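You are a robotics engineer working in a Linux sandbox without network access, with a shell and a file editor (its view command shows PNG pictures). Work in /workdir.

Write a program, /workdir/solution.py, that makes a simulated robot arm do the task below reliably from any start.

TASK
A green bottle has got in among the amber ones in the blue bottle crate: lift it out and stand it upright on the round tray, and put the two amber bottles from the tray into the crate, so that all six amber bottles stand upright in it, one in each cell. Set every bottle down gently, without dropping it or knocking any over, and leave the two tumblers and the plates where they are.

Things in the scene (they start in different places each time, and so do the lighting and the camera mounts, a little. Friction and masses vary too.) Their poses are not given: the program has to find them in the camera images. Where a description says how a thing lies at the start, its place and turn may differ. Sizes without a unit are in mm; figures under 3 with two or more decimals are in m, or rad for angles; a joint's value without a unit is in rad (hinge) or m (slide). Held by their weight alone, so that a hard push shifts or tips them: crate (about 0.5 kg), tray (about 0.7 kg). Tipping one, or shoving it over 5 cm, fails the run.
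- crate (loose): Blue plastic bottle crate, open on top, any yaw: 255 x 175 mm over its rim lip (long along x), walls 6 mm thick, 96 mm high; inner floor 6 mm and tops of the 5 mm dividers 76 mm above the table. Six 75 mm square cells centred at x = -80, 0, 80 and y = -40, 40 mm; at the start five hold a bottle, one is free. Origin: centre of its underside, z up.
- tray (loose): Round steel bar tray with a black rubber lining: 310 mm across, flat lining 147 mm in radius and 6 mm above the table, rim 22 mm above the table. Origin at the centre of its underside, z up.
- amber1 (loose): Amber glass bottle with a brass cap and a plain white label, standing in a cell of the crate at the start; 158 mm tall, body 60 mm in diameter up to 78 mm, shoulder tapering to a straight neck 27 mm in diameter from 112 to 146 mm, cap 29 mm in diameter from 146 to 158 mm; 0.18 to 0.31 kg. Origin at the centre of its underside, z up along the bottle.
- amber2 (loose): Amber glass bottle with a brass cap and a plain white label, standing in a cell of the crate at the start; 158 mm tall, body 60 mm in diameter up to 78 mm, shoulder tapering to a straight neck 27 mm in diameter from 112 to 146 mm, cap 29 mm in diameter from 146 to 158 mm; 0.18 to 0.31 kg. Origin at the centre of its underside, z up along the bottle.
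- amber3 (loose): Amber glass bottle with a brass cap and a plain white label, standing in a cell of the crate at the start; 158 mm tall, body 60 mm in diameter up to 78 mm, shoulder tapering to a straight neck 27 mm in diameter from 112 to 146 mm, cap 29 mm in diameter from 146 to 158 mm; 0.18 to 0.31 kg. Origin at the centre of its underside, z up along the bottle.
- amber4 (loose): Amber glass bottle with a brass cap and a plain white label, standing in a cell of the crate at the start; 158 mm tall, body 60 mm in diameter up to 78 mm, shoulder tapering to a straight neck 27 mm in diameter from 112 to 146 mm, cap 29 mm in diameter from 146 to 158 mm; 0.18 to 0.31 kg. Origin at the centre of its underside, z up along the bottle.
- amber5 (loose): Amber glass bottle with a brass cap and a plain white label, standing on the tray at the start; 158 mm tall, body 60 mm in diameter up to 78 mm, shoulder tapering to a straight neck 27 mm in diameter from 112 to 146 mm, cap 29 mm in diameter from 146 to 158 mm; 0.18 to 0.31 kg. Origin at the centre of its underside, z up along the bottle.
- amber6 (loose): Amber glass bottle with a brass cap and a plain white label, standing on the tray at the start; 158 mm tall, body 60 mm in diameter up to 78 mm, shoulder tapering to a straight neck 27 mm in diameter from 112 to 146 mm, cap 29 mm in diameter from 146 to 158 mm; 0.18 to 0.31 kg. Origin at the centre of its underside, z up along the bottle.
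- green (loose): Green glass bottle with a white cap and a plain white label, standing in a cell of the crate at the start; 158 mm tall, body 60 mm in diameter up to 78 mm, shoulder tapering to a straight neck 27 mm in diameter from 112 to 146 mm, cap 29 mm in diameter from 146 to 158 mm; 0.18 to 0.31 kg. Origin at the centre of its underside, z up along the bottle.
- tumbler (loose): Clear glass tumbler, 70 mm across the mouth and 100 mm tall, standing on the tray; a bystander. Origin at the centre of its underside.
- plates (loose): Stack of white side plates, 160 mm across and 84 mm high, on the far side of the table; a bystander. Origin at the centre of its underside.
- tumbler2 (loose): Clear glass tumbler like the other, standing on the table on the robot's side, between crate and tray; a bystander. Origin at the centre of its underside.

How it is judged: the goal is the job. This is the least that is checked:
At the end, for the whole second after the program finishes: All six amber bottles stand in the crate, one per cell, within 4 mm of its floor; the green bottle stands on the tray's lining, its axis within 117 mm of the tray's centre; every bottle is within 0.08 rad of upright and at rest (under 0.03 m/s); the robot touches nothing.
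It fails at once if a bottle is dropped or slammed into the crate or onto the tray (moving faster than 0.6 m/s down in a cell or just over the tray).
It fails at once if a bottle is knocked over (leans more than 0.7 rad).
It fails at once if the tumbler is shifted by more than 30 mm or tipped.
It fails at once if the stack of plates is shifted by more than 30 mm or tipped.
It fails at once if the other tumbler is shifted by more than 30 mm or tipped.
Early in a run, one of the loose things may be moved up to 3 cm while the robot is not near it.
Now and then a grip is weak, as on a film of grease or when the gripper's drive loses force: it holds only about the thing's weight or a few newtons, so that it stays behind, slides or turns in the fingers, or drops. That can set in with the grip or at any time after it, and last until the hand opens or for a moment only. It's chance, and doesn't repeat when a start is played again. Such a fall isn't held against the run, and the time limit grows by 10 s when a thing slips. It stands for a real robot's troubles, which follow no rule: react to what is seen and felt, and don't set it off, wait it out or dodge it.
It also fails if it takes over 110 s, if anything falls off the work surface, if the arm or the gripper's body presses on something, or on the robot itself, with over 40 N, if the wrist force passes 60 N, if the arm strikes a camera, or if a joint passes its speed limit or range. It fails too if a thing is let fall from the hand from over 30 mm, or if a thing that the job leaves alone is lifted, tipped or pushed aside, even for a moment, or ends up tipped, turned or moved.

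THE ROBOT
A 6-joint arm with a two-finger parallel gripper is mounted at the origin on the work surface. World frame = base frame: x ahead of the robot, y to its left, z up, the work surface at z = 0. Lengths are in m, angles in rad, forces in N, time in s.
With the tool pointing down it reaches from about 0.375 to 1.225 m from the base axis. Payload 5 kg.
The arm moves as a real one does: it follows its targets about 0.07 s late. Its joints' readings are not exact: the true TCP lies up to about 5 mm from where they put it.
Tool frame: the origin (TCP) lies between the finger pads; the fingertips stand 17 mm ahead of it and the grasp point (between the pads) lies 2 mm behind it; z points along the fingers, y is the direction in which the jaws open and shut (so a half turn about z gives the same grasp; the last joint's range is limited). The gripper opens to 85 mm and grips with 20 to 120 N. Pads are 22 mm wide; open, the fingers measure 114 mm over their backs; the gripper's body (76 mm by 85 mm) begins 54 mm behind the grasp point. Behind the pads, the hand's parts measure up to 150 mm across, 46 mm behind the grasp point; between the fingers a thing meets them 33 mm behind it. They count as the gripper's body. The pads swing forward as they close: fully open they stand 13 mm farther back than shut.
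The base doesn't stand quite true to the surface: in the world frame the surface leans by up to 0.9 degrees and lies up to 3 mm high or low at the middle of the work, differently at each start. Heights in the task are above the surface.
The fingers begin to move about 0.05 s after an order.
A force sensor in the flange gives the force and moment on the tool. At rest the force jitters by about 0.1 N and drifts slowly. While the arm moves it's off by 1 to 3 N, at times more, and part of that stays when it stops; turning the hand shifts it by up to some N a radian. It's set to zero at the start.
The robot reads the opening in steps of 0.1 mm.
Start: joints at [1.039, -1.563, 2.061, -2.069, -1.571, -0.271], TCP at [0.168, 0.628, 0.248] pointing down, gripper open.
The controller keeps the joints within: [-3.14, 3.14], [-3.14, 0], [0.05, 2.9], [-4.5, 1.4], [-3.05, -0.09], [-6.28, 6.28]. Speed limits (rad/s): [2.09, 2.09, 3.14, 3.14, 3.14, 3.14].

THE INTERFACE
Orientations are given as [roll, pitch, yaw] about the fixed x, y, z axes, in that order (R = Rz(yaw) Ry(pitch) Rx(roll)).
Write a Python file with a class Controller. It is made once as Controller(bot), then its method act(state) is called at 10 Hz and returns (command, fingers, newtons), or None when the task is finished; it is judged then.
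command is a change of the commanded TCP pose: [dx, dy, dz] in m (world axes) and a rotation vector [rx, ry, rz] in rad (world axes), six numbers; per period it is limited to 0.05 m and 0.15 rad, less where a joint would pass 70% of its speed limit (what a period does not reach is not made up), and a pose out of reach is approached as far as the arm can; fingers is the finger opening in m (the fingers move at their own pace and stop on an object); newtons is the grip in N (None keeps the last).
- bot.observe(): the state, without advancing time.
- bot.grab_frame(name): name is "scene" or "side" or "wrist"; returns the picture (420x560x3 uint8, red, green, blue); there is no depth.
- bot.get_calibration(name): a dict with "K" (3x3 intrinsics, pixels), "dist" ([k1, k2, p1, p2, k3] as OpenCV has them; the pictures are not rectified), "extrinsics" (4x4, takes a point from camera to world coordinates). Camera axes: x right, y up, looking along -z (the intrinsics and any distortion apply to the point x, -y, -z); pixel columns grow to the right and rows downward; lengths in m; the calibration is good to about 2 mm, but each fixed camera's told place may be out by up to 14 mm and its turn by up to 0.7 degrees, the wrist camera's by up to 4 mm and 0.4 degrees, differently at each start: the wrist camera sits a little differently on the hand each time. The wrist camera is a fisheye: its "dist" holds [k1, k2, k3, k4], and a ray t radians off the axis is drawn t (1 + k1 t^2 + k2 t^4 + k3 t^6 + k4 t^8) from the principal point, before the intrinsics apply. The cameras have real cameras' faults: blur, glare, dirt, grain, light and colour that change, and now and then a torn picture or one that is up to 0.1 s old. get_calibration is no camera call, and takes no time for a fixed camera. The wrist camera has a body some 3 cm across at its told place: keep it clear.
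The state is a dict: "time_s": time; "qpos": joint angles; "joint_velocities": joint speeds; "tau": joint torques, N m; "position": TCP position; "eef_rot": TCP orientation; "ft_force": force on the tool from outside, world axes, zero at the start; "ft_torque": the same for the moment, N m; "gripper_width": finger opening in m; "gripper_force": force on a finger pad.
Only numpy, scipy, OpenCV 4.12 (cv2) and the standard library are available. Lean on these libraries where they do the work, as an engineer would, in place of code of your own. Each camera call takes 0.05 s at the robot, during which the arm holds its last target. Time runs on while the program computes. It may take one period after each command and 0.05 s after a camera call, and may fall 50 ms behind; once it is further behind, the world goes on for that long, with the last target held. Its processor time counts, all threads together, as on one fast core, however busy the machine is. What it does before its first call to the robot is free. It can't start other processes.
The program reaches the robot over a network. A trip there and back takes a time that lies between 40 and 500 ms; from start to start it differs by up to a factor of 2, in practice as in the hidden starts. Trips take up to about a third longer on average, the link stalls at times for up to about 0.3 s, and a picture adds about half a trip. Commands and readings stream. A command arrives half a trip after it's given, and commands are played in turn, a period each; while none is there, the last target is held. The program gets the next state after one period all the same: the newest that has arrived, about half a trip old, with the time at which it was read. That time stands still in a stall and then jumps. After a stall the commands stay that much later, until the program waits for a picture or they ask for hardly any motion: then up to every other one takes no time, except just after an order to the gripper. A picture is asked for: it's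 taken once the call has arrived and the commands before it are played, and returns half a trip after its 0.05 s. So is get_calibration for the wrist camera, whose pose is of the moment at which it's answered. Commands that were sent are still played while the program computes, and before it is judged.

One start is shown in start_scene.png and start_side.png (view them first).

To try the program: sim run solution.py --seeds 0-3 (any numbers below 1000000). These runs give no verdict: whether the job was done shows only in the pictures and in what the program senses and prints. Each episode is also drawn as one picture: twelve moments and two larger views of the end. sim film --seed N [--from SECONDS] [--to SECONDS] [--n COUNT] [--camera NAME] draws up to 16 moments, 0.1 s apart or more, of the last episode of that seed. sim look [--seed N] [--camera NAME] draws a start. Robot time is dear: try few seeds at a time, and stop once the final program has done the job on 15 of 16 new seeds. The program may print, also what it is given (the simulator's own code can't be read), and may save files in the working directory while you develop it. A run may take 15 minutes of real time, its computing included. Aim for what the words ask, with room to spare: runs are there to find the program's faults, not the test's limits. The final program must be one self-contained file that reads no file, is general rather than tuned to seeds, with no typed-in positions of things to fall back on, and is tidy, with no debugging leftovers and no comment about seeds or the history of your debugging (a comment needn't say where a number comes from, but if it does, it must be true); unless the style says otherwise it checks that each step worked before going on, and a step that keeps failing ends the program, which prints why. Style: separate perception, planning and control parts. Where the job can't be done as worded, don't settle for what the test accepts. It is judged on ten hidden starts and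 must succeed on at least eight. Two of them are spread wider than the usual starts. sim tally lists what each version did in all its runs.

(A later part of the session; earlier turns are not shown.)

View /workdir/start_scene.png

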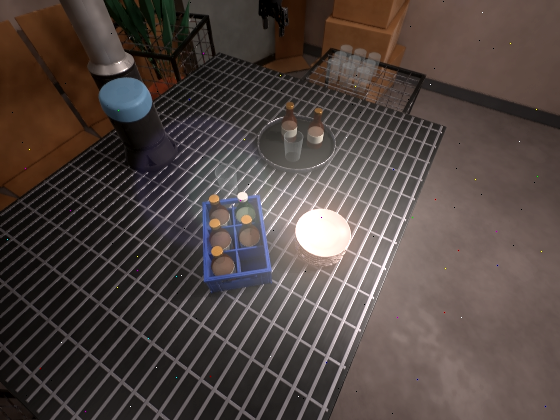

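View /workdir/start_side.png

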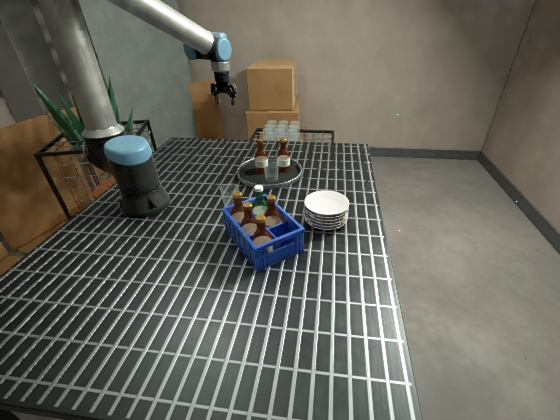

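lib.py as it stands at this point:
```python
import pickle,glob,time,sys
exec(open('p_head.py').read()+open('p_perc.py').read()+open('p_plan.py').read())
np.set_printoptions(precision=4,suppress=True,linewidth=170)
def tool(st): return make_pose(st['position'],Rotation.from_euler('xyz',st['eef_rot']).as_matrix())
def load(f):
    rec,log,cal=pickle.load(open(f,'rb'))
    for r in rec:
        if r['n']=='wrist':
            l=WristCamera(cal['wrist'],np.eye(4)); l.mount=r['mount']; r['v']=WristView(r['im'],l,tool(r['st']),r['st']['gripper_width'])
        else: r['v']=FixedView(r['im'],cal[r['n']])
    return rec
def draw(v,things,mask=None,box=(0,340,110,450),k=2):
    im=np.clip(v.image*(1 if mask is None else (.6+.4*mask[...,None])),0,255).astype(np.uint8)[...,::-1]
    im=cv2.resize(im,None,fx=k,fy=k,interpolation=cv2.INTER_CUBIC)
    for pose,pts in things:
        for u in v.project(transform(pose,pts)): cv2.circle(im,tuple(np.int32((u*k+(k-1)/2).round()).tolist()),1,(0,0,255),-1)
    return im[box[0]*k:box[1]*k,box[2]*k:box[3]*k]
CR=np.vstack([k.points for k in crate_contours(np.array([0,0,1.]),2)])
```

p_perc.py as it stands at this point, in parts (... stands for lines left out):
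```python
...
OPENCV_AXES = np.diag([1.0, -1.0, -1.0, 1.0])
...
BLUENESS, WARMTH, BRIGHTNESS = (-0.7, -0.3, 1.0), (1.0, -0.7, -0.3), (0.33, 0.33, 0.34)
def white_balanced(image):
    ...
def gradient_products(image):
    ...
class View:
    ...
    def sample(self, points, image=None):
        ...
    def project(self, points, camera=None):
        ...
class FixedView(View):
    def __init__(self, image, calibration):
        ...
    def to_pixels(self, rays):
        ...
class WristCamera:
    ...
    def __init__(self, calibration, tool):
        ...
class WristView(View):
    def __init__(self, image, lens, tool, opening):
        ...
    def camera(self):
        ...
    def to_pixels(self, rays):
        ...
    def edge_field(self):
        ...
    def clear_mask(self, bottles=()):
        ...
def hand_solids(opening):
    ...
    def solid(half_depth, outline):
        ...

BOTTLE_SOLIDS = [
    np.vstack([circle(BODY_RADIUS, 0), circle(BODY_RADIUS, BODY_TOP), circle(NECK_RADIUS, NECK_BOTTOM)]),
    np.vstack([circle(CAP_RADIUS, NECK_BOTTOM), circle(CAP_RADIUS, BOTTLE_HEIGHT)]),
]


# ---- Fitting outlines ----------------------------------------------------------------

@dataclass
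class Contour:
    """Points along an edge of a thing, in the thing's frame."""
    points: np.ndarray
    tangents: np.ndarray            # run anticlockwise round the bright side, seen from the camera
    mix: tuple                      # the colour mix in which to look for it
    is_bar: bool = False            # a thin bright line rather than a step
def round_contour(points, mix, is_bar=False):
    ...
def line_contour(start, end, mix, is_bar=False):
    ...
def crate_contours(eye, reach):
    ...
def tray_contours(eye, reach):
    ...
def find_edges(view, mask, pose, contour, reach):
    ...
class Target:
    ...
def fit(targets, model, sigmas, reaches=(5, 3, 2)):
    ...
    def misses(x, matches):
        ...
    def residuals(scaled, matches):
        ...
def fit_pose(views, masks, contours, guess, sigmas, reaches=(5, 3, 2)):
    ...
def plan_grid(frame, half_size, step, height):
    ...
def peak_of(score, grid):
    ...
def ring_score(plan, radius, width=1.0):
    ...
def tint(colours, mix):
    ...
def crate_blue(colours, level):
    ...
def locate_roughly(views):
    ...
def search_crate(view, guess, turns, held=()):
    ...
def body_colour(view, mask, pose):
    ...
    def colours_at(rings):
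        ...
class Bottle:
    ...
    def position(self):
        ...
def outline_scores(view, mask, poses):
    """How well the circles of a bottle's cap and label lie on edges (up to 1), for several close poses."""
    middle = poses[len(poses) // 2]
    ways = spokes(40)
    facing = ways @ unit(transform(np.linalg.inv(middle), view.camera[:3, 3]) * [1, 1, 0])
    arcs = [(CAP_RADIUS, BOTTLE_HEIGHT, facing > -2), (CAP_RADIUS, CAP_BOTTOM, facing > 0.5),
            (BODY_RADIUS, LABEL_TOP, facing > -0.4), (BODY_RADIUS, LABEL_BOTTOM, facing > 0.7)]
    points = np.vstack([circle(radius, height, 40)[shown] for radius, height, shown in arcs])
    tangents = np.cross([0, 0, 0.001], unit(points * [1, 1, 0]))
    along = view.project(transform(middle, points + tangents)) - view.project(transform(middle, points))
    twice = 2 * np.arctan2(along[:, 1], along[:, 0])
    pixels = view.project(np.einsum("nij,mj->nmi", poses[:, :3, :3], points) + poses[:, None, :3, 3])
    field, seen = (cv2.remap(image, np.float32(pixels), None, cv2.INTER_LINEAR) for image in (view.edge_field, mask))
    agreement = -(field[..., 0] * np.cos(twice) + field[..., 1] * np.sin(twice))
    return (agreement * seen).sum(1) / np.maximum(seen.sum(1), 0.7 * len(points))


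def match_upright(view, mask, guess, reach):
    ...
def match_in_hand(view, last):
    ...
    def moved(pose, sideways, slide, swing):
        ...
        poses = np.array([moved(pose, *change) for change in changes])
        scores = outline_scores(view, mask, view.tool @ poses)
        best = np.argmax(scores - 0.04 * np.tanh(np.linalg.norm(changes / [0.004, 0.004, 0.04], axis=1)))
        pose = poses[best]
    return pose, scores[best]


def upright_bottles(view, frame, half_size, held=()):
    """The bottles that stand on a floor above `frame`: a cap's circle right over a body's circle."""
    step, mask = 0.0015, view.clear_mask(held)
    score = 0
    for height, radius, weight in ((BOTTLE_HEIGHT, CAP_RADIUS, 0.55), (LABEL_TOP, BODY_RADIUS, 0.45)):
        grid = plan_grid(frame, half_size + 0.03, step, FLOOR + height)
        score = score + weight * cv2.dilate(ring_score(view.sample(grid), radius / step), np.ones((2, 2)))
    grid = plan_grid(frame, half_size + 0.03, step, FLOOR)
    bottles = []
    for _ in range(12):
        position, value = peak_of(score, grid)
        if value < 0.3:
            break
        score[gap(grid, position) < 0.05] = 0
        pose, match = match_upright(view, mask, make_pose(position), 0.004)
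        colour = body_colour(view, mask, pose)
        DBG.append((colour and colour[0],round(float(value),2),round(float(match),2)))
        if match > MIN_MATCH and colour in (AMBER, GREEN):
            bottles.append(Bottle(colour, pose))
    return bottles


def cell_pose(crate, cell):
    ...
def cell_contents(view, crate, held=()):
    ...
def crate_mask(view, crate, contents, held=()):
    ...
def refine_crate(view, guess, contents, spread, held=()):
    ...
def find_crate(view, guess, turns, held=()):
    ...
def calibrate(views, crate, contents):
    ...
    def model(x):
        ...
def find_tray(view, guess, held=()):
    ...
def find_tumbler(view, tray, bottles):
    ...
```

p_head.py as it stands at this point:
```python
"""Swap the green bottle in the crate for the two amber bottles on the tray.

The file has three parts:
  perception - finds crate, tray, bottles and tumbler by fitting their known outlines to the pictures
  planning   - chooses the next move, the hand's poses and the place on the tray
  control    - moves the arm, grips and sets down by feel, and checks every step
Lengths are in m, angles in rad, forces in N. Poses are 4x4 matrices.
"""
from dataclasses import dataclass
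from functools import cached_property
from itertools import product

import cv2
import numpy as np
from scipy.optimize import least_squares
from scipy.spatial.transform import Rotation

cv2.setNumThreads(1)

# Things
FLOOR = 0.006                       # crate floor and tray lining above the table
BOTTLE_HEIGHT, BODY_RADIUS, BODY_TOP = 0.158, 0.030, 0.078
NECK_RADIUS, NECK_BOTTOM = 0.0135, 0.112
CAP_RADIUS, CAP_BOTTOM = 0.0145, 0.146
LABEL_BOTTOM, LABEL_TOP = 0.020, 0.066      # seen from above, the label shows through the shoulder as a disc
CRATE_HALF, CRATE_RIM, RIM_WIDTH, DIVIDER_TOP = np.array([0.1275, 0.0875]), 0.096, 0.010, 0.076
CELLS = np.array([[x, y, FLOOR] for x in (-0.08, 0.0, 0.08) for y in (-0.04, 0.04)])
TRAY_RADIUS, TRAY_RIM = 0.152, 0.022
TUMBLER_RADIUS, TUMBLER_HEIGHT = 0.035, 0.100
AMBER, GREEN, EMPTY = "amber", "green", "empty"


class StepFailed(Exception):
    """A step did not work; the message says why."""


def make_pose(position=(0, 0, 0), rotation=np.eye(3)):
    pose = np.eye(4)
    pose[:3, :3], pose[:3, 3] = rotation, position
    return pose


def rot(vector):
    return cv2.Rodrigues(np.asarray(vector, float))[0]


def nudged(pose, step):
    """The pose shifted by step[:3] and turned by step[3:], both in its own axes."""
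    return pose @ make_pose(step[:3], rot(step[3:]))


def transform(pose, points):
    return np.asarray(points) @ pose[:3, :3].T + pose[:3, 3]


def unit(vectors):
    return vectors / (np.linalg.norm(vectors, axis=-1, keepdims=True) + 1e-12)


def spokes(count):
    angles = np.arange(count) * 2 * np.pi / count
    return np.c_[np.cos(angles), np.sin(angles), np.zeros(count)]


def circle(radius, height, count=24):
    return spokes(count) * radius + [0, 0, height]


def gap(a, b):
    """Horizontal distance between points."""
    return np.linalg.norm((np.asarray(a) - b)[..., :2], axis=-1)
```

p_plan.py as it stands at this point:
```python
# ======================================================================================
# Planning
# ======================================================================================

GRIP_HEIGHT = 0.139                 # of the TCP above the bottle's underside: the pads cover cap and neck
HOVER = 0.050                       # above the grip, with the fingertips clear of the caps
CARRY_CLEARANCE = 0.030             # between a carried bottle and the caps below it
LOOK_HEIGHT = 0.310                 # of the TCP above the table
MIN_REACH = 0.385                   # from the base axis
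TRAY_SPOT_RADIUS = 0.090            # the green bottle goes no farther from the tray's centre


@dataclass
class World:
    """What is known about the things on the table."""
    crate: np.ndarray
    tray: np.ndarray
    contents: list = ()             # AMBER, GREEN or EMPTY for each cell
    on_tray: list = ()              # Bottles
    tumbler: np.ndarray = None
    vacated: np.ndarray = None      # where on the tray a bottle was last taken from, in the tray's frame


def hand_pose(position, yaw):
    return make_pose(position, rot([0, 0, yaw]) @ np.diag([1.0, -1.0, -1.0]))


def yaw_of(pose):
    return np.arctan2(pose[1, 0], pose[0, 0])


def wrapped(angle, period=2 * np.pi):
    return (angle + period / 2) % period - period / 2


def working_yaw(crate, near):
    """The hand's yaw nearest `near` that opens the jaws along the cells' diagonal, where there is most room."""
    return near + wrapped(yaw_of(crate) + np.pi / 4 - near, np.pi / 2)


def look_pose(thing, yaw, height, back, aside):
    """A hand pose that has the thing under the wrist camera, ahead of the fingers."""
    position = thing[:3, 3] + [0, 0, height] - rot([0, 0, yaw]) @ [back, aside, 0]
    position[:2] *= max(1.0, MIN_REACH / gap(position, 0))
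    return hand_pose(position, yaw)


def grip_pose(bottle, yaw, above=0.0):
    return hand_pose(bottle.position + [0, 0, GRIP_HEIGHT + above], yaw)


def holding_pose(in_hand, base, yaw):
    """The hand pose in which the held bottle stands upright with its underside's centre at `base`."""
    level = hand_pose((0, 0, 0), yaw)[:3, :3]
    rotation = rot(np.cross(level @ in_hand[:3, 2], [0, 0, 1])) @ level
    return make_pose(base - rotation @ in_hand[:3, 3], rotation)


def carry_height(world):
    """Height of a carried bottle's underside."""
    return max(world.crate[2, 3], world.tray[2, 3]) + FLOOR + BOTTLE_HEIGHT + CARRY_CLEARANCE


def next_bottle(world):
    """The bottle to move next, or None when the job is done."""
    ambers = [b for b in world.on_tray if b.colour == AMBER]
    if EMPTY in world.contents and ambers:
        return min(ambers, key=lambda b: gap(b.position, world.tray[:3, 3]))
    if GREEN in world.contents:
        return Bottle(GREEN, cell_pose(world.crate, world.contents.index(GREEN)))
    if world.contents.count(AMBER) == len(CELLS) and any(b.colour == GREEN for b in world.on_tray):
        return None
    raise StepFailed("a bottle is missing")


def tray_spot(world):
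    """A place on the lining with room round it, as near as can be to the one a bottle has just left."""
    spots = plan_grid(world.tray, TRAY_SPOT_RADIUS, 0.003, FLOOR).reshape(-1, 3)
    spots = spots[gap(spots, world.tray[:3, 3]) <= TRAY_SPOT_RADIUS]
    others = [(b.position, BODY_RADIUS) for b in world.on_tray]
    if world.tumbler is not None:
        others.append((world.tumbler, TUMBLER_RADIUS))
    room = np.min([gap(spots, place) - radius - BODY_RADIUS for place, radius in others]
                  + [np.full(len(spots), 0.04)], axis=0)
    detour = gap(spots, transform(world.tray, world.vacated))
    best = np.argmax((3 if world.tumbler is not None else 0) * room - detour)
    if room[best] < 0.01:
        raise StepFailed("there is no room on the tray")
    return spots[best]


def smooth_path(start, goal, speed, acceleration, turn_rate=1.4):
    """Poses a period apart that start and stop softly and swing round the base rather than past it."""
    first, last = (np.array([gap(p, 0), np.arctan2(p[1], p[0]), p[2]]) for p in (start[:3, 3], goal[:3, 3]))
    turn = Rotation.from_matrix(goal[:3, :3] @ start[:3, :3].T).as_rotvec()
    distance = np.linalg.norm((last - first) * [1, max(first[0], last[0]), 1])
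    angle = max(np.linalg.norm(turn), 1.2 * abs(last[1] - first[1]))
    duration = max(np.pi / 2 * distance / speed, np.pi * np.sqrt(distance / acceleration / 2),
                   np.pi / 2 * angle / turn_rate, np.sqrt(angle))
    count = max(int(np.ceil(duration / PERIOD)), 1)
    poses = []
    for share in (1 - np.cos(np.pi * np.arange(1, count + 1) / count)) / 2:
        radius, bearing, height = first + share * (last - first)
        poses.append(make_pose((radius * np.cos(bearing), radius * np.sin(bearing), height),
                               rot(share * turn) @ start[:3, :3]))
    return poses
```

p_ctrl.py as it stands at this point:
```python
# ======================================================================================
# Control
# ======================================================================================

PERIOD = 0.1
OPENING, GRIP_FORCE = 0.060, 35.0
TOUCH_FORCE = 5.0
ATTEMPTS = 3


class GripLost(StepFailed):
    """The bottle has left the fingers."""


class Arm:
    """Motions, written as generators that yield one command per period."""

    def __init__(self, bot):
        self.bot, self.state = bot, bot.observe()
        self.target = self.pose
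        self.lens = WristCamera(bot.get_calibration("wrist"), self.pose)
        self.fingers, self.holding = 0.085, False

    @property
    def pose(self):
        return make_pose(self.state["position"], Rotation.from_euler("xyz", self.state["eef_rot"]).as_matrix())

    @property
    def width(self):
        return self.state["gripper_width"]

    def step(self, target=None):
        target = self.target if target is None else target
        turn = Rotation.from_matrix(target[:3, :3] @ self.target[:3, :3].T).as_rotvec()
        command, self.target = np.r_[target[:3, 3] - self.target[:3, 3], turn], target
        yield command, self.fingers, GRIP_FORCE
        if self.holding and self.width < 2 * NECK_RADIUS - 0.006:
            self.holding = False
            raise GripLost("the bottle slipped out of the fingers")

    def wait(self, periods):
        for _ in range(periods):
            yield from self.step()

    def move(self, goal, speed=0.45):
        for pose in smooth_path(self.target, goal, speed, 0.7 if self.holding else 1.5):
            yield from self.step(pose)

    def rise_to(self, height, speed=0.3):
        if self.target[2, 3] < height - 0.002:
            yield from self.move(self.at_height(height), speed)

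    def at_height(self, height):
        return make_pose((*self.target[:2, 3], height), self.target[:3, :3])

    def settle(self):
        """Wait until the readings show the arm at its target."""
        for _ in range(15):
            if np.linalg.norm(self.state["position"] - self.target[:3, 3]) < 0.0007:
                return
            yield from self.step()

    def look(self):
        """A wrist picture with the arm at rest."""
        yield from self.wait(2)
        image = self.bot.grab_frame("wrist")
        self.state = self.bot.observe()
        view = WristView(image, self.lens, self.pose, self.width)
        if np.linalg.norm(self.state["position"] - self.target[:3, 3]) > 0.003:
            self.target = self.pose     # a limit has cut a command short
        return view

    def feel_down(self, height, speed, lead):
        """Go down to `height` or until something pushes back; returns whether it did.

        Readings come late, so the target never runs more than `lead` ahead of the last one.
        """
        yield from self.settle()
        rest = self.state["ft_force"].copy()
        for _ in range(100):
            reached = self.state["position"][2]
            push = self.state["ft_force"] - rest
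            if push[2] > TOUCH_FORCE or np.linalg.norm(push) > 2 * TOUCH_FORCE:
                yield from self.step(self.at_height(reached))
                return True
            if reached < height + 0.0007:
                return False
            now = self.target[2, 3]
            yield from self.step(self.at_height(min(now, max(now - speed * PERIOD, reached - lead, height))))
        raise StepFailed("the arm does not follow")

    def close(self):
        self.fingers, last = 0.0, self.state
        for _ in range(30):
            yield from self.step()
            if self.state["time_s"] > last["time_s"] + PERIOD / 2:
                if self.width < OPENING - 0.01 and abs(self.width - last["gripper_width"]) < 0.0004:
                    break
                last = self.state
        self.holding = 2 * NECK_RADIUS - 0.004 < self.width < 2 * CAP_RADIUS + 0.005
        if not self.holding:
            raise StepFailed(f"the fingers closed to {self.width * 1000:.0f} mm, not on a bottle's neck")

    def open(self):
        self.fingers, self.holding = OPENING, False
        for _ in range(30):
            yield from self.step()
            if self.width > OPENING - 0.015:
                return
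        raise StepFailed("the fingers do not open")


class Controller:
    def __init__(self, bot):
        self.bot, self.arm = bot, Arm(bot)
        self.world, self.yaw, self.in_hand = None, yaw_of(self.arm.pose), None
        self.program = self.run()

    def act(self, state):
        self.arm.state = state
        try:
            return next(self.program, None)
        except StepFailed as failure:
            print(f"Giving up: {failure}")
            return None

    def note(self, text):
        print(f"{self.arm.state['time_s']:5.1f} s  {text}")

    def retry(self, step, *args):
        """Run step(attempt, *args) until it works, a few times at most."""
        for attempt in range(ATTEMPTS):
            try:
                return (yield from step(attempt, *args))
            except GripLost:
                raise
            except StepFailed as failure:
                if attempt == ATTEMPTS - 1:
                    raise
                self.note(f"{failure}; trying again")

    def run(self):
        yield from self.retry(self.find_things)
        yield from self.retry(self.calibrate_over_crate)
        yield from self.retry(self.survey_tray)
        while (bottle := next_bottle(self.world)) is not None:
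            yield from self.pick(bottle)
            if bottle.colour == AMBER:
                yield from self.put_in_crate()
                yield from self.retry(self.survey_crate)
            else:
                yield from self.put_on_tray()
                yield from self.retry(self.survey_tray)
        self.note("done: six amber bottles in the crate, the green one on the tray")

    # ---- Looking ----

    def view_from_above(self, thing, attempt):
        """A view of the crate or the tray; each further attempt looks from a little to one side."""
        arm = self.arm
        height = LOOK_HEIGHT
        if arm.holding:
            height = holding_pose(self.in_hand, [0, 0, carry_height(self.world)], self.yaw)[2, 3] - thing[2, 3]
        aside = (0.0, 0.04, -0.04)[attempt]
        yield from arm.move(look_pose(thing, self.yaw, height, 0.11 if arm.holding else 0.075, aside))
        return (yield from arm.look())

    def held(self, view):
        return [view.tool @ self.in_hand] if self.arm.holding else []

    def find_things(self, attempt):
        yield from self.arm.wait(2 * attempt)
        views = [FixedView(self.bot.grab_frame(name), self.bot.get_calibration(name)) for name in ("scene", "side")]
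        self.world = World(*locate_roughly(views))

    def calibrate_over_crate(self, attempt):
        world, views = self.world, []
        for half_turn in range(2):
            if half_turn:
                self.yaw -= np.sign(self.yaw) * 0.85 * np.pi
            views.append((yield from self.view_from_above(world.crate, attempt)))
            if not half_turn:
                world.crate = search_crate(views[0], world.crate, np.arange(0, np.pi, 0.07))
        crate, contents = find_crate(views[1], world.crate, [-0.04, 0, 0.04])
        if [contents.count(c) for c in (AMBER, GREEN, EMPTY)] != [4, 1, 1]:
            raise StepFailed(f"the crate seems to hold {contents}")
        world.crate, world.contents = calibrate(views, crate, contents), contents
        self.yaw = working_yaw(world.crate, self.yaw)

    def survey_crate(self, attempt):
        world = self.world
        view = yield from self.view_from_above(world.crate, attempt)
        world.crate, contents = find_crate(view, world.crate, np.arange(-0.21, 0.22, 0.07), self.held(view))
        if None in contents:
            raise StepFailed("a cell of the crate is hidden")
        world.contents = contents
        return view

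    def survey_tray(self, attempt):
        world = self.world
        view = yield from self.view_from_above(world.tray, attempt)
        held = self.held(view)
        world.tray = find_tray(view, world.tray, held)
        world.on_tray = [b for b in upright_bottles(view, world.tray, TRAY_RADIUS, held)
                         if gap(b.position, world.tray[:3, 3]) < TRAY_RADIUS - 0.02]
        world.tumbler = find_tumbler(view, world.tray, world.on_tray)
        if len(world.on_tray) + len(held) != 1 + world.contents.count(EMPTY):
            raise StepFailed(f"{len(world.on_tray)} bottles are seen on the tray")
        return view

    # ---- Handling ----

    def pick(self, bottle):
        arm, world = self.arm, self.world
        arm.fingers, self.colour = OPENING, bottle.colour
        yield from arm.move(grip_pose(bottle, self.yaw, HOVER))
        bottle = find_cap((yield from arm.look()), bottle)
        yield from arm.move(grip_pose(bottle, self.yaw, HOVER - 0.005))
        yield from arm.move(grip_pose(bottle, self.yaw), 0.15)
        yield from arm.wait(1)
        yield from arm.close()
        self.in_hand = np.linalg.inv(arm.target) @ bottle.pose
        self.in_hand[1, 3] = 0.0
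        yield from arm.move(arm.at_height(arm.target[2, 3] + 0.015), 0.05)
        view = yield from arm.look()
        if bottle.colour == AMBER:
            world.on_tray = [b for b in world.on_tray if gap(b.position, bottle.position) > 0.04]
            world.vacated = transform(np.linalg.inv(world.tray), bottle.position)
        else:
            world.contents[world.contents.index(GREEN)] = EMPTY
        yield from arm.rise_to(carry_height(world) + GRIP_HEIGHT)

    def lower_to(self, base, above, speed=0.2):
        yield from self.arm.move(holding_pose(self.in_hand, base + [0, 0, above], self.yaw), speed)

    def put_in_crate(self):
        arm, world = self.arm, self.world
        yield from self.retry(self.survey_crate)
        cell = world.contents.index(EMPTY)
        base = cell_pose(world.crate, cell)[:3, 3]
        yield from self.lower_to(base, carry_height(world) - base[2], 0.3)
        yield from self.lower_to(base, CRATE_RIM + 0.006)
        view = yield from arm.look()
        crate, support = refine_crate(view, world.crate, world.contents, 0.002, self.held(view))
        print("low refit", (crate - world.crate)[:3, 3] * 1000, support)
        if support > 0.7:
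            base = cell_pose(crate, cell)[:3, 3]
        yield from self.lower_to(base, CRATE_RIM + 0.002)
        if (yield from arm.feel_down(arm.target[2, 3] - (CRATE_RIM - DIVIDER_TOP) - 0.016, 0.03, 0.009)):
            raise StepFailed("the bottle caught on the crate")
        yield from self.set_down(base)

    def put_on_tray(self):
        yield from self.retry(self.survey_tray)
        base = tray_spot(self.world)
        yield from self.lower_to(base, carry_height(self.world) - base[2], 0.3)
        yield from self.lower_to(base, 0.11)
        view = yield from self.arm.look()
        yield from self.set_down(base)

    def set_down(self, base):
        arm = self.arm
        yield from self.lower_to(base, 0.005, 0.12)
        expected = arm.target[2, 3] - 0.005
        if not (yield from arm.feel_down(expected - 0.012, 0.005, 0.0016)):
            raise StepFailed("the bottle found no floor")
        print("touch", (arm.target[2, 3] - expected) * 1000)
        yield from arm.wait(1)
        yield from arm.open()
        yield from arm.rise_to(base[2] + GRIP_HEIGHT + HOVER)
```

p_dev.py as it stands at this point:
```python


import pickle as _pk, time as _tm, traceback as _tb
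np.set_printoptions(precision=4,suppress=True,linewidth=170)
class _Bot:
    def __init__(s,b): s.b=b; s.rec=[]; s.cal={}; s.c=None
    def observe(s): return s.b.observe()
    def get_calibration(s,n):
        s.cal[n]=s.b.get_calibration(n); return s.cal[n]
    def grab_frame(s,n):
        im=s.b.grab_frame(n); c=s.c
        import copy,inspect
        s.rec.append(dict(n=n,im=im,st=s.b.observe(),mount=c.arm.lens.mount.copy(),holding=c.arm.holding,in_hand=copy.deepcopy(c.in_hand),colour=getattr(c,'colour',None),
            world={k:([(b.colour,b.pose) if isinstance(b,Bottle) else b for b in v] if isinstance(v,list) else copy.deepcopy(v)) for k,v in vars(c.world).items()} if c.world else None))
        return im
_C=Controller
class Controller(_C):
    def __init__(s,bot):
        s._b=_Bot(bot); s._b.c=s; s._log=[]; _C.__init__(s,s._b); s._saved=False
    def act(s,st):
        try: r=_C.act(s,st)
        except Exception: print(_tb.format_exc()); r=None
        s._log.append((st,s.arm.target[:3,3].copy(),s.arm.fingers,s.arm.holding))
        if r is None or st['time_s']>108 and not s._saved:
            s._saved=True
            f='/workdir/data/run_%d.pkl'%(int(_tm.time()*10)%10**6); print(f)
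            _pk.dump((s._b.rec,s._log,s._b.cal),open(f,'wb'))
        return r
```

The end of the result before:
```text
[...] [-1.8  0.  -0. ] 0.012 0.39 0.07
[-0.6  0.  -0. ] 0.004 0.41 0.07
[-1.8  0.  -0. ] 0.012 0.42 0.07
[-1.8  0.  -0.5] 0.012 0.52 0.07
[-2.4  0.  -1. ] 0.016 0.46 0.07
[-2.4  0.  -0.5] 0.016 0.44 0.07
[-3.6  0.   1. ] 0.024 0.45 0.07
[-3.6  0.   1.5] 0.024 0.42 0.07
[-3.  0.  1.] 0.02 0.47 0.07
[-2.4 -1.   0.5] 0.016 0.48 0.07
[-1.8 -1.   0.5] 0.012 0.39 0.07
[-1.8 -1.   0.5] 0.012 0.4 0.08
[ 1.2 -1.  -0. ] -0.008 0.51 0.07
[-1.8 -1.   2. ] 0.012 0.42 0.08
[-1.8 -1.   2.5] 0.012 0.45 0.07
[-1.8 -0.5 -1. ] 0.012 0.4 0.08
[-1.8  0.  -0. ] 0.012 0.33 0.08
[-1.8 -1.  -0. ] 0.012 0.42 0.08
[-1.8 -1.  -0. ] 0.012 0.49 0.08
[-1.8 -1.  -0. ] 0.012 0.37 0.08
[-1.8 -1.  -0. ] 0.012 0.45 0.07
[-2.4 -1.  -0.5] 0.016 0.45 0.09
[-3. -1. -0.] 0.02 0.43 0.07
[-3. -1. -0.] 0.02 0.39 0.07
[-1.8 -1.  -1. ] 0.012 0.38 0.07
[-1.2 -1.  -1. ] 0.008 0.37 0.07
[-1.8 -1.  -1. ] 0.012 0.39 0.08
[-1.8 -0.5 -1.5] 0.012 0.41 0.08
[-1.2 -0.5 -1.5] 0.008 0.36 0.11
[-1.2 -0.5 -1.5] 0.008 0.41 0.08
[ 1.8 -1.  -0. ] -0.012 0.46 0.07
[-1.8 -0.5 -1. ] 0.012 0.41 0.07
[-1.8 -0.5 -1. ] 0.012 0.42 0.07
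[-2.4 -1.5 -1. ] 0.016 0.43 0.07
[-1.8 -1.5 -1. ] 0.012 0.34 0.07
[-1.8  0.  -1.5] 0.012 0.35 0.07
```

```bash
cd /workdir; python3 - <<'E'
s=open('p_perc.py').read()
s=s.replace('''    arcs = [(CAP_RADIUS, BOTTLE_HEIGHT, facing > -2), (CAP_RADIUS, CAP_BOTTOM, facing > 0.5),
            (BODY_RADIUS, LABEL_TOP, facing > -0.4), (BODY_RADIUS, LABEL_BOTTOM, facing > 0.7)]
    points = np.vstack([circle(radius, height, 40)[shown] for radius, height, shown in arcs])''','''    points = np.vstack([circle(radius, height, 40)[facing >= least] for radius, height, least in BOTTLE_ARCS])''')
s=s.replace('''

# ---- Fitting outlines''','''# A bottle's circles as they show from above: radius, height, and how far round from the camera's
# side they can be seen (as a cosine). They are the cap's two edges and the label's two edges.
BOTTLE_ARCS = [(0.0141, BOTTLE_HEIGHT, -1.1), (0.0141, CAP_BOTTOM, 0.5), (0.029, 0.066, -0.4), (0.030, 0.029, 0.7)]


# ---- Fitting outlines''')
open('p_perc.py','w').write(s)
E
cat > t6.py <<'E'
from lib import *
import lib
from scipy.optimize import minimize
R=[r for f in sorted(glob.glob('data/run*'))[1:] for r in load(f) if r['holding']]
one=np.ones((420,560),np.float32)
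def f(x):
    x=x/1000;lib.BOTTLE_ARCS=[(x[0],.158,-1.1),(x[0],x[5],.5),(x[1],x[2],-.4),(x[3],x[4],.7)]
    return -np.mean([outline_scores(r['v'],one,(r['v'].tool@r['in_hand'])[None])[0] for r in R])
r=minimize(f,[14.1,29,66,30,29,146],method='Powell',options=dict(xtol=.01,ftol=1e-3));print(r.x,r.fun);f(r.x)
o=[]
for r in R:
    p,s=match_in_hand(r['v'],r['in_hand']); o.append(np.r_[((p-r['in_hand'])[:3,3]*1000),s])
print(np.array(o).T.round(2))
E
python3 t6.py
```

```text
[ 14.0411  28.4043  70.1003  29.8     27.9009 146.18  ] -0.375400499168081
[[ 1.21  0.6   1.21  1.81  1.81  1.81  0.6   0.6   1.21  1.21  1.21  1.81  0.    0.    0.    0.6   0.6   0.   -1.21 -0.6  -0.6  -0.6  -0.6  -0.6   0.   -0.6  -0.6
   0.    0.    0.   -1.21 -0.6  -0.6  -0.6  -1.21 -1.21 -0.6   0.   -0.6   0.    0.    0.    0.    0.    0.   -0.6  -0.6   0.  ]
 [-0.5  -0.5  -0.5  -0.5  -0.5  -0.5  -0.5  -0.5  -0.5   0.5   0.5   0.5   0.    0.   -0.5   0.   -0.5  -0.5   0.    0.    0.   -1.   -1.   -1.   -1.   -1.   -1.
  -1.   -1.   -1.   -1.   -1.   -1.   -1.   -1.   -1.   -1.   -1.   -1.   -0.5  -0.5  -0.5  -0.5  -0.5  -0.5  -0.5  -0.5  -0.5 ]
 [-0.   -0.5  -0.   -1.51 -1.51 -1.51 -0.   -0.   -0.   -1.5  -1.5  -1.51  1.    1.    0.5  -0.5   0.5   0.5   1.5   2.    1.5   0.5   1.    1.    0.    3.5   3.5
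   0.5   0.5   0.5  -0.    1.    0.5   0.5   0.5   1.   -0.    0.   -0.   -0.5  -0.5  -0.5   0.    0.    0.   -1.   -1.   -1.  ]
 [ 0.44  0.44  0.4   0.42  0.36  0.39  0.44  0.41  0.4   0.46  0.36  0.37  0.45  0.48  0.48  0.49  0.42  0.43  0.49  0.5   0.5   0.55  0.48  0.48  0.51  0.52  0.53
   0.51  0.46  0.52  0.48  0.39  0.46  0.44  0.46  0.45  0.43  0.4   0.42  0.48  0.42  0.45  0.45  0.45  0.48  0.55  0.41  0.43]]
```

```bash
cd /workdir; python3 - <<'E'
s=open('p_perc.py').read()
s=s.replace("[(0.0141, BOTTLE_HEIGHT, -1.1), (0.0141, CAP_BOTTOM, 0.5), (0.029, 0.066, -0.4), (0.030, 0.029, 0.7)]","[(0.014, BOTTLE_HEIGHT, -1.1), (0.014, CAP_BOTTOM, 0.5), (0.0285, LABEL_TOP, -0.4), (0.030, 0.028, 0.7)]")
s=s.replace('''def upright_bottles(view, frame, half_size, held=()):
    """The bottles that stand on a floor above `frame`: a cap's circle right over a body's circle."""''','''def upright_bottles(view, centre, half_size, held=()):
    """The bottles that stand on the floor round the point `centre`: a cap's circle over a body's circle."""
    frame = make_pose(centre)''')
s=s.replace("half_size + 0.03, step, FLOOR + height)","half_size + 0.03, step, height)").replace("half_size + 0.03, step, FLOOR)","half_size + 0.03, step, 0)")
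s=s.replace('''    grid = plan_grid(frame, half_size + 0.03, step, 0)
''','''    grid = plan_grid(frame, half_size + 0.03, step, 0)
    score[gap(grid, centre) > half_size] = 0
''')
open('p_perc.py','w').write(s)
s=open('p_head.py').read()
s=s.replace("LABEL_BOTTOM, LABEL_TOP = 0.020, 0.066      # seen","LABEL_TOP = 0.070                   # seen")
open('p_head.py','w').write(s)
s=open('p_plan.py').read()
s=s.replace("CARRY_CLEARANCE = 0.030 ","CARRY_CLEARANCE = 0.038 ")
s=s.replace('''    tumbler: np.ndarray = None
''','''    strays: list = ()               # Bottles that came down on the table
    tumbler: np.ndarray = None
''')
a=s.index("def next_bottle");b=s.index("def tray_spot")
s=s[:a]+'''def unaccounted(world, carried=None):
    """For each colour, how many bottles fewer than there should be are known of."""
    colours = [*world.contents, *(b.colour for b in (*world.on_tray, *world.strays)), carried]
    return {AMBER: len(CELLS) - colours.count(AMBER), GREEN: 1 - colours.count(GREEN)}


def next_bottle(world):
    """The bottle to move next, or None when the job is done.

    An amber bottle goes first whenever a cell is free, which also makes room for the green one.
    """
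    centre = world.tray[:3, 3]
    ambers = [b for b in world.on_tray if b.colour == AMBER]
    astray = [b for b in world.on_tray if b.colour == GREEN and gap(b.position, centre) > TRAY_SPOT_RADIUS + 0.02]
    if world.strays or astray:
        return (world.strays or astray)[0]
    if EMPTY in world.contents and ambers:
        return min(ambers, key=lambda b: gap(b.position, centre))
    if GREEN in world.contents:
        return Bottle(GREEN, cell_pose(world.crate, world.contents.index(GREEN)))
    return None


def cell_at(world, position):
    """The cell that a position lies in, or None."""
    gaps = gap(transform(world.crate, CELLS), position)
    return int(np.argmin(gaps)) if gaps.min() < 0.03 else None


def remove_bottle(world, bottle):
    """Note that the bottle has been lifted from its place."""
    cell = cell_at(world, bottle.position)
    if cell is not None:
        world.contents[cell] = EMPTY
    if any(gap(b.position, bottle.position) < 0.04 for b in world.on_tray):
        world.vacated = transform(np.linalg.inv(world.tray), bottle.position)
    world.on_tray = [b for b in world.on_tray if gap(b.position, bottle.position) >= 0.04]
    world.strays = []


def table_under(world, position):
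    """The point of the table below a position; the table's slope is known from crate and tray."""
    crate, span = world.crate[:3, 3], world.tray[:3, 3] - world.crate[:3, 3]
    share = (position - crate)[:2] @ span[:2] / (span[:2] @ span[:2])
    return np.r_[position[:2], crate[2] + share * span[2]]


'''+s[b:]
open('p_plan.py','w').write(s)

s=open('p_ctrl.py').read()
s=s.replace("0.060, 35.0","0.060, 30.0").replace("ATTEMPTS = 3","ATTEMPTS, SETBACKS = 3, 4")
a=s.index("class Controller")
s=s[:a]+'''class Controller:
    def __init__(self, bot):
        self.bot, self.arm = bot, Arm(bot)
        self.world = None
        self.yaw = yaw_of(self.arm.pose)
        self.bottle = None          # the one last gripped, with the pose it had then
        self.in_hand = None         # its pose in the tool frame
        self.program = self.run()

    def act(self, state):
        self.arm.state = state
        try:
            return next(self.program, None)
        except StepFailed as failure:
            self.note(f"giving up: {failure}")
            return None

    def note(self, text):
        print(f"{self.arm.state['time_s']:5.1f} s  {text}")

    def retry(self, step, *args):
        """Run step(attempt, *args) until it works, a few times at most."""
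        for attempt in range(ATTEMPTS):
            try:
                return (yield from step(attempt, *args))
            except StepFailed as failure:
                if attempt == ATTEMPTS - 1 or isinstance(failure, GripLost):
                    raise
                self.note(f"{failure}; trying again")

    def run(self):
        yield from self.retry(self.find_things)
        yield from self.retry(self.calibrate_over_crate)
        yield from self.retry(self.survey_tray)
        setbacks = 0
        while (bottle := next_bottle(self.world)) is not None:
            try:
                yield from self.transfer(bottle)
            except StepFailed as failure:
                setbacks += 1
                if setbacks > SETBACKS:
                    raise
                self.note(f"{failure}; taking stock")
                yield from self.take_stock()
        self.note("done: six amber bottles stand in the crate and the green one on the tray")

    def transfer(self, bottle):
        yield from self.retry(self.pick, bottle)
        if bottle.colour == AMBER:
            yield from self.retry(self.put_in_crate)
            yield from self.retry(self.survey_crate)
            if any(unaccounted(self.world).values()):
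                raise StepFailed("the bottle is not in its cell")
        else:
            yield from self.retry(self.put_on_tray)
            yield from self.retry(self.survey_tray)

    def take_stock(self):
        """After a setback, free the hand and find out where the bottles are."""
        arm, world = self.arm, self.world
        if arm.holding:
            yield from self.put_back()
        lost_at = arm.state["position"]
        yield from arm.rise_to(LOOK_HEIGHT)
        yield from arm.open()
        surveys = [(world.crate, self.survey_crate, ()), (world.tray, self.survey_tray, (False,))]
        for _, survey, args in sorted(surveys, key=lambda s: gap(s[0][:3, 3], lost_at)):
            yield from self.retry(survey, *args)
        if any(unaccounted(world).values()):
            yield from self.retry(self.search_table, lost_at)

    # ---- Looking ----

    def view_from_above(self, thing, attempt):
        """A view of a thing on the table; each further attempt looks from a little to one side."""
        arm, aside = self.arm, (0.0, 0.05, -0.05)[attempt]
        if not arm.holding:
            yield from arm.move(look_pose(thing, self.yaw, LOOK_HEIGHT, 0.075, aside))
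            return (yield from arm.look())
        height = carry_height(self.world) + self.in_hand[2, 3]
        yield from arm.rise_to(height - 0.005)
        yield from arm.move(look_pose(thing, self.yaw, height - thing[2, 3], 0.115, aside))
        return (yield from self.look_at_load())

    def look_at_load(self):
        """A view from where the hand is, which also tells how the bottle now sits in it."""
        last = self.in_hand
        for _ in range(2):          # a clear change is believed only once a second picture shows it too
            view = yield from self.arm.look()
            pose, score = match_in_hand(view, self.in_hand)
            print("   inhand", ((pose - self.in_hand)[:3, 3] * 1000).round(1), round(score, 2))
            if score > MIN_MATCH and np.linalg.norm((pose - last)[:3, 3]) < 0.004:
                self.in_hand = pose
                break
            last = pose
        return view

    def held(self, view):
        return [view.tool @ self.in_hand] if self.arm.holding else []

    def find_things(self, attempt):
        yield from self.arm.wait(2 * attempt)
        views = [FixedView(self.bot.grab_frame(name), self.bot.get_calibration(name)) for name in ("scene", "side")]
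        self.world = World(*locate_roughly(views))

    def calibrate_over_crate(self, attempt):
        world = self.world
        first = yield from self.view_from_above(world.crate, attempt)
        world.crate = search_crate(first, world.crate, np.arange(0, np.pi, 0.07))
        self.yaw -= np.sign(self.yaw) * 0.85 * np.pi
        second = yield from self.view_from_above(world.crate, attempt)
        crate, contents = find_crate(second, world.crate, [-0.04, 0, 0.04])
        if [contents.count(c) for c in (AMBER, GREEN, EMPTY)] != [4, 1, 1]:
            raise StepFailed(f"the crate seems to hold {contents}")
        world.crate, world.contents = calibrate([first, second], crate, contents), contents
        self.yaw = working_yaw(world.crate, self.yaw)

    def survey_crate(self, attempt):
        """Update the crate's pose, and its contents: only the bottle last gripped can have come or gone."""
        world = self.world
        view = yield from self.view_from_above(world.crate, attempt)
        world.crate, seen = find_crate(view, world.crate, np.arange(-0.21, 0.22, 0.07), self.held(view))
        for cell, (was, now) in enumerate(zip(world.contents, seen)):
            if was == EMPTY and now in (AMBER, GREEN):
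                _, score = match_upright(view, view.clear_mask(), cell_pose(world.crate, cell), 0.008)
                print("   seated", round(score, 2))
                if self.arm.holding or score < MIN_MATCH:
                    raise StepFailed("something lies in a cell that is not a bottle standing on its floor")
                world.contents[cell] = self.bottle.colour
            elif was == GREEN and now == EMPTY:
                world.contents[cell] = EMPTY

    def survey_tray(self, attempt, expect_all=True):
        world = self.world
        view = yield from self.view_from_above(world.tray, attempt)
        held = self.held(view)
        world.tray = find_tray(view, world.tray, held)
        DBG.clear()
        world.on_tray = upright_bottles(view, transform(world.tray, [0, 0, FLOOR]), TRAY_RADIUS - 0.025, held)
        world.tumbler = find_tumbler(view, world.tray, world.on_tray)
        print("   tray", DBG, world.tumbler is not None)
        if expect_all and any(unaccounted(world, self.bottle.colour if held else None).values()):
            raise StepFailed(f"the tray seems to hold {[b.colour for b in world.on_tray]}")

    def search_table(self, attempt, near):
        """Look for a dropped bottle round the place where it left the hand."""
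        world = self.world
        centre = table_under(world, near)
        view = yield from self.view_from_above(make_pose(centre), attempt)
        world.strays = [b for b in upright_bottles(view, centre, 0.2)
                        if cell_at(world, b.position) is None and gap(b.position, world.tray[:3, 3]) > TRAY_RADIUS]
        if any(unaccounted(world).values()):
            raise StepFailed("the dropped bottle is nowhere to be seen standing")

    # ---- Handling ----

    def hover_over(self, bottle):
        """Bring the open hand over the bottle; returns the bottle as seen from there."""
        arm = self.arm
        arm.fingers = OPENING
        for _ in range(ATTEMPTS):
            yield from arm.move(grip_pose(bottle, self.yaw, HOVER))
            view = yield from arm.look()
            DBG.clear()
            found = [b for b in upright_bottles(view, bottle.position, 0.038) if b.colour == bottle.colour]
            print("   hover", DBG, [(b.position - bottle.position) * 1000 for b in found])
            if found and gap(found[0].position, bottle.position) < 0.005:
                return found[0]
            bottle = found[0] if found else bottle
        raise StepFailed(f"the {bottle.colour} bottle is not where it was seen")

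    def pick(self, attempt, bottle):
        """Grip the bottle by cap and neck and lift it clear; if the grip gives, it is put back."""
        arm = self.arm
        self.bottle = bottle = yield from self.hover_over(bottle)
        yield from arm.move(grip_pose(bottle, self.yaw), 0.15)
        try:
            yield from arm.close()
        except StepFailed:
            yield from self.let_go()
            raise
        self.in_hand = np.linalg.inv(arm.target) @ bottle.pose
        remove_bottle(self.world, bottle)
        for height, speed in ((arm.target[2, 3] + 0.015, 0.05), (carry_height(self.world) + GRIP_HEIGHT, 0.25)):
            yield from arm.rise_to(height, speed)
            yield from self.look_at_load()
            if self.in_hand[2, 3] > GRIP_HEIGHT + MAX_SLIDE or arm.state["gripper_force"] < GRIP_FORCE / 2:
                yield from self.put_back()
                raise StepFailed("the grip was weak")

    def put_back(self):
        cell = cell_at(self.world, self.bottle.position)
        base = self.bottle.position
        if self.load_height() > base[2] + DIVIDER_TOP:
            yield from self.carry_over(base)
            if cell is not None:
                base = yield from self.enter_cell(cell)
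        yield from self.set_down(base)

    def put_in_crate(self, attempt):
        world = self.world
        yield from self.survey_crate(attempt)
        cell = world.contents.index(EMPTY)
        yield from self.carry_over(cell_pose(world.crate, cell)[:3, 3])
        yield from self.set_down((yield from self.enter_cell(cell)))

    def put_on_tray(self, attempt):
        yield from self.survey_tray(attempt)
        base = tray_spot(self.world)
        yield from self.carry_over(base)
        yield from self.set_down(base)

    def load_height(self):
        return (self.arm.target @ self.in_hand)[2, 3]

    def bring_load(self, base, above, speed=0.2):
        """Move the held bottle, upright, to `above` the point `base`."""
        yield from self.arm.move(holding_pose(self.in_hand, base + [0, 0, above], self.yaw), speed)

    def carry_over(self, base):
        height = carry_height(self.world)
        yield from self.arm.rise_to(height + self.in_hand[2, 3] - 0.005)
        yield from self.bring_load(base, height - base[2], 0.3)

    def enter_cell(self, cell):
        """Line the bottle up just over the rim and feel it past the dividers; returns the cell's floor."""
        arm, world = self.arm, self.world
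        yield from self.bring_load(cell_pose(world.crate, cell)[:3, 3], CRATE_RIM + 0.012)
        view = yield from self.look_at_load()
        crate, support = refine_crate(view, world.crate, world.contents, 0.002, self.held(view))
        print("   low refit", (crate - world.crate)[:3, 3] * 1000, round(support, 2))
        base = cell_pose(crate if support > 0.55 else world.crate, cell)[:3, 3]
        yield from self.bring_load(base, CRATE_RIM)
        if (yield from arm.feel_down(arm.target[2, 3] - (CRATE_RIM - DIVIDER_TOP) - 0.014, 0.03, 0.008)):
            raise StepFailed("the bottle caught on the crate")
        return base

    def set_down(self, base):
        """Lower the bottle until it is felt or seen to rest on the floor at `base`, and let go."""
        arm = self.arm
        if self.load_height() > base[2] + 0.03:
            yield from self.bring_load(base, 0.022, 0.15)
            yield from self.look_at_load()
        yield from self.bring_load(base, min(0.006, self.load_height() - base[2]), 0.1)
        expected = holding_pose(self.in_hand, base, self.yaw)[2, 3]
        if not (yield from arm.feel_down(expected - 0.009, 0.005, 0.0016)):
            yield from self.look_at_load()      # in a weak grip it slides up rather than push back
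            if self.load_height() < base[2] - 0.006:
                raise StepFailed("the bottle found no floor")
        print("   touch", round((arm.target[2, 3] - expected) * 1000, 1))
        yield from self.let_go()

    def let_go(self):
        yield from self.arm.wait(1)
        yield from self.arm.open()
        yield from self.arm.rise_to(self.arm.target[2, 3] + HOVER)
'''
s=s.replace("TOUCH_FORCE = 5.0\n","TOUCH_FORCE = 5.0\nMAX_SLIDE = 0.007                   # a bottle that slides farther on being lifted is gripped anew\n")
open('p_ctrl.py','w').write(s)
E
sed -i "s/getattr(c,'colour',None)/c.bottle and c.bottle.colour/" p_dev.py
cat > t7.py <<'E'
from lib import *
for f in sorted(glob.glob('data/run*'))[1:]:
    print(f)
    for r in load(f)[4:]:
        w=r['world'];v=r['v'];held=[v.tool@r['in_hand']] if r['holding'] else []
        z=v.tool[2,3]
        if held and z<.3: continue
        tr=gap(v.tool[:3,3],w['tray'][:3,3])<gap(v.tool[:3,3],w['crate'][:3,3])
        DBG.clear()
        if z<.25: upright_bottles(v,np.r_[v.tool[:2,3],z-.189],.038); k='hover'
        elif tr: t=find_tray(v,w['tray'],held); upright_bottles(v,t[:3,3]+[0,0,FLOOR],.127,held);k='tray'
        elif not held: upright_bottles(v,w['crate'][:3,3]+[0,0,FLOOR],.127);k='crate'
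        else: continue
        print('  ',k,' '.join('%s/%s/%s'%d for d in DBG))
E
python3 t7.py
```

```text
data/run_202177.pkl
   tray a/0.81/0.51 a/0.73/0.49 g/0.35/0.15
   hover a/0.71/0.51
   crate a/0.79/0.46 g/0.72/0.47 a/0.69/0.46 a/0.68/0.49 a/0.65/0.43 a/0.64/0.44
   hover g/0.56/0.44
   tray a/0.74/0.5 g/0.41/0.19
   tray g/0.78/0.52 a/0.71/0.5 g/0.39/0.2
   hover a/0.65/0.52
   crate a/0.78/0.46 a/0.69/0.47 a/0.69/0.45 a/0.67/0.5 a/0.65/0.44 a/0.64/0.43
data/run_204453.pkl
   tray a/0.65/0.37 a/0.64/0.32 g/0.48/0.21
   hover a/0.72/0.47
   crate a/0.69/0.41 a/0.66/0.37 a/0.63/0.37 a/0.61/0.35 a/0.6/0.34 g/0.54/0.3
   hover g/0.44/0.25
data/run_204718.pkl
   tray a/0.75/0.52 a/0.67/0.47 g/0.41/0.26
   hover a/0.65/0.5
   crate a/0.77/0.48 g/0.73/0.43 a/0.69/0.47 a/0.67/0.48 a/0.66/0.46 a/0.63/0.43 g/0.33/0.16
   hover g/0.63/0.44
   tray a/0.7/0.47 g/0.35/0.18 g/0.31/0.13
   tray g/0.78/0.48 a/0.66/0.48 g/0.38/0.27
   hover a/0.75/0.54
   crate a/0.77/0.48 a/0.69/0.46 a/0.68/0.46 a/0.66/0.48 a/0.66/0.46 a/0.64/0.45 g/0.32/0.15
data/run_204725.pkl
   tray a/0.78/0.44 a/0.7/0.51 g/0.43/0.19 g/0.32/0.16
   hover a/0.75/0.59
   crate a/0.71/0.46 a/0.71/0.43 g/0.7/0.43 a/0.67/0.43 a/0.67/0.44 a/0.64/0.46 g/0.34/0.18
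   hover g/0.64/0.5
   tray a/0.72/0.45 g/0.31/0.14 g/0.31/0.17
   tray g/0.8/0.51 a/0.69/0.47 g/0.36/0.15 g/0.32/0.15
   hover a/0.71/0.6
   crate a/0.71/0.45 a/0.71/0.43 a/0.68/0.45 a/0.67/0.44 a/0.65/0.46 a/0.61/0.4 g/0.34/0.18
data/run_204735.pkl
   tray a/0.85/0.51 a/0.57/0.41 g/0.41/0.21 g/0.3/0.17
   hover a/0.75/0.52
   crate a/0.8/0.5 a/0.75/0.49 g/0.68/0.41 a/0.68/0.44 a/0.67/0.45 a/0.66/0.47 e/0.32/0.16
   hover g/0.59/0.47
   tray a/0.75/0.48 g/0.43/0.18 g/0.39/0.17
   tray g/0.81/0.45 a/0.61/0.42 g/0.35/0.17 g/0.32/0.18 g/0.3/0.16
   hover a/0.56/0.45
   crate a/0.8/0.5 a/0.75/0.49 a/0.68/0.45 a/0.68/0.46 a/0.67/0.45 a/0.66/0.46 e/0.32/0.16
data/run_204989.pkl
   tray a/0.73/0.49 a/0.65/0.48 g/0.48/0.24 g/0.34/0.12 g/0.32/0.12
   hover a/0.61/0.49
   crate g/0.79/0.47 a/0.71/0.46 a/0.65/0.45 a/0.65/0.43 a/0.64/0.42 a/0.63/0.45 g/0.35/0.17
   hover g/0.62/0.43
   tray a/0.68/0.44 g/0.48/0.24 g/0.36/0.15
   tray g/0.73/0.48 a/0.65/0.44 g/0.46/0.26 g/0.33/0.15 g/0.32/0.11
   hover a/0.75/0.54
   crate a/0.76/0.46 a/0.72/0.47 a/0.66/0.45 a/0.65/0.42 a/0.64/0.41 a/0.63/0.46 g/0.35/0.18
```

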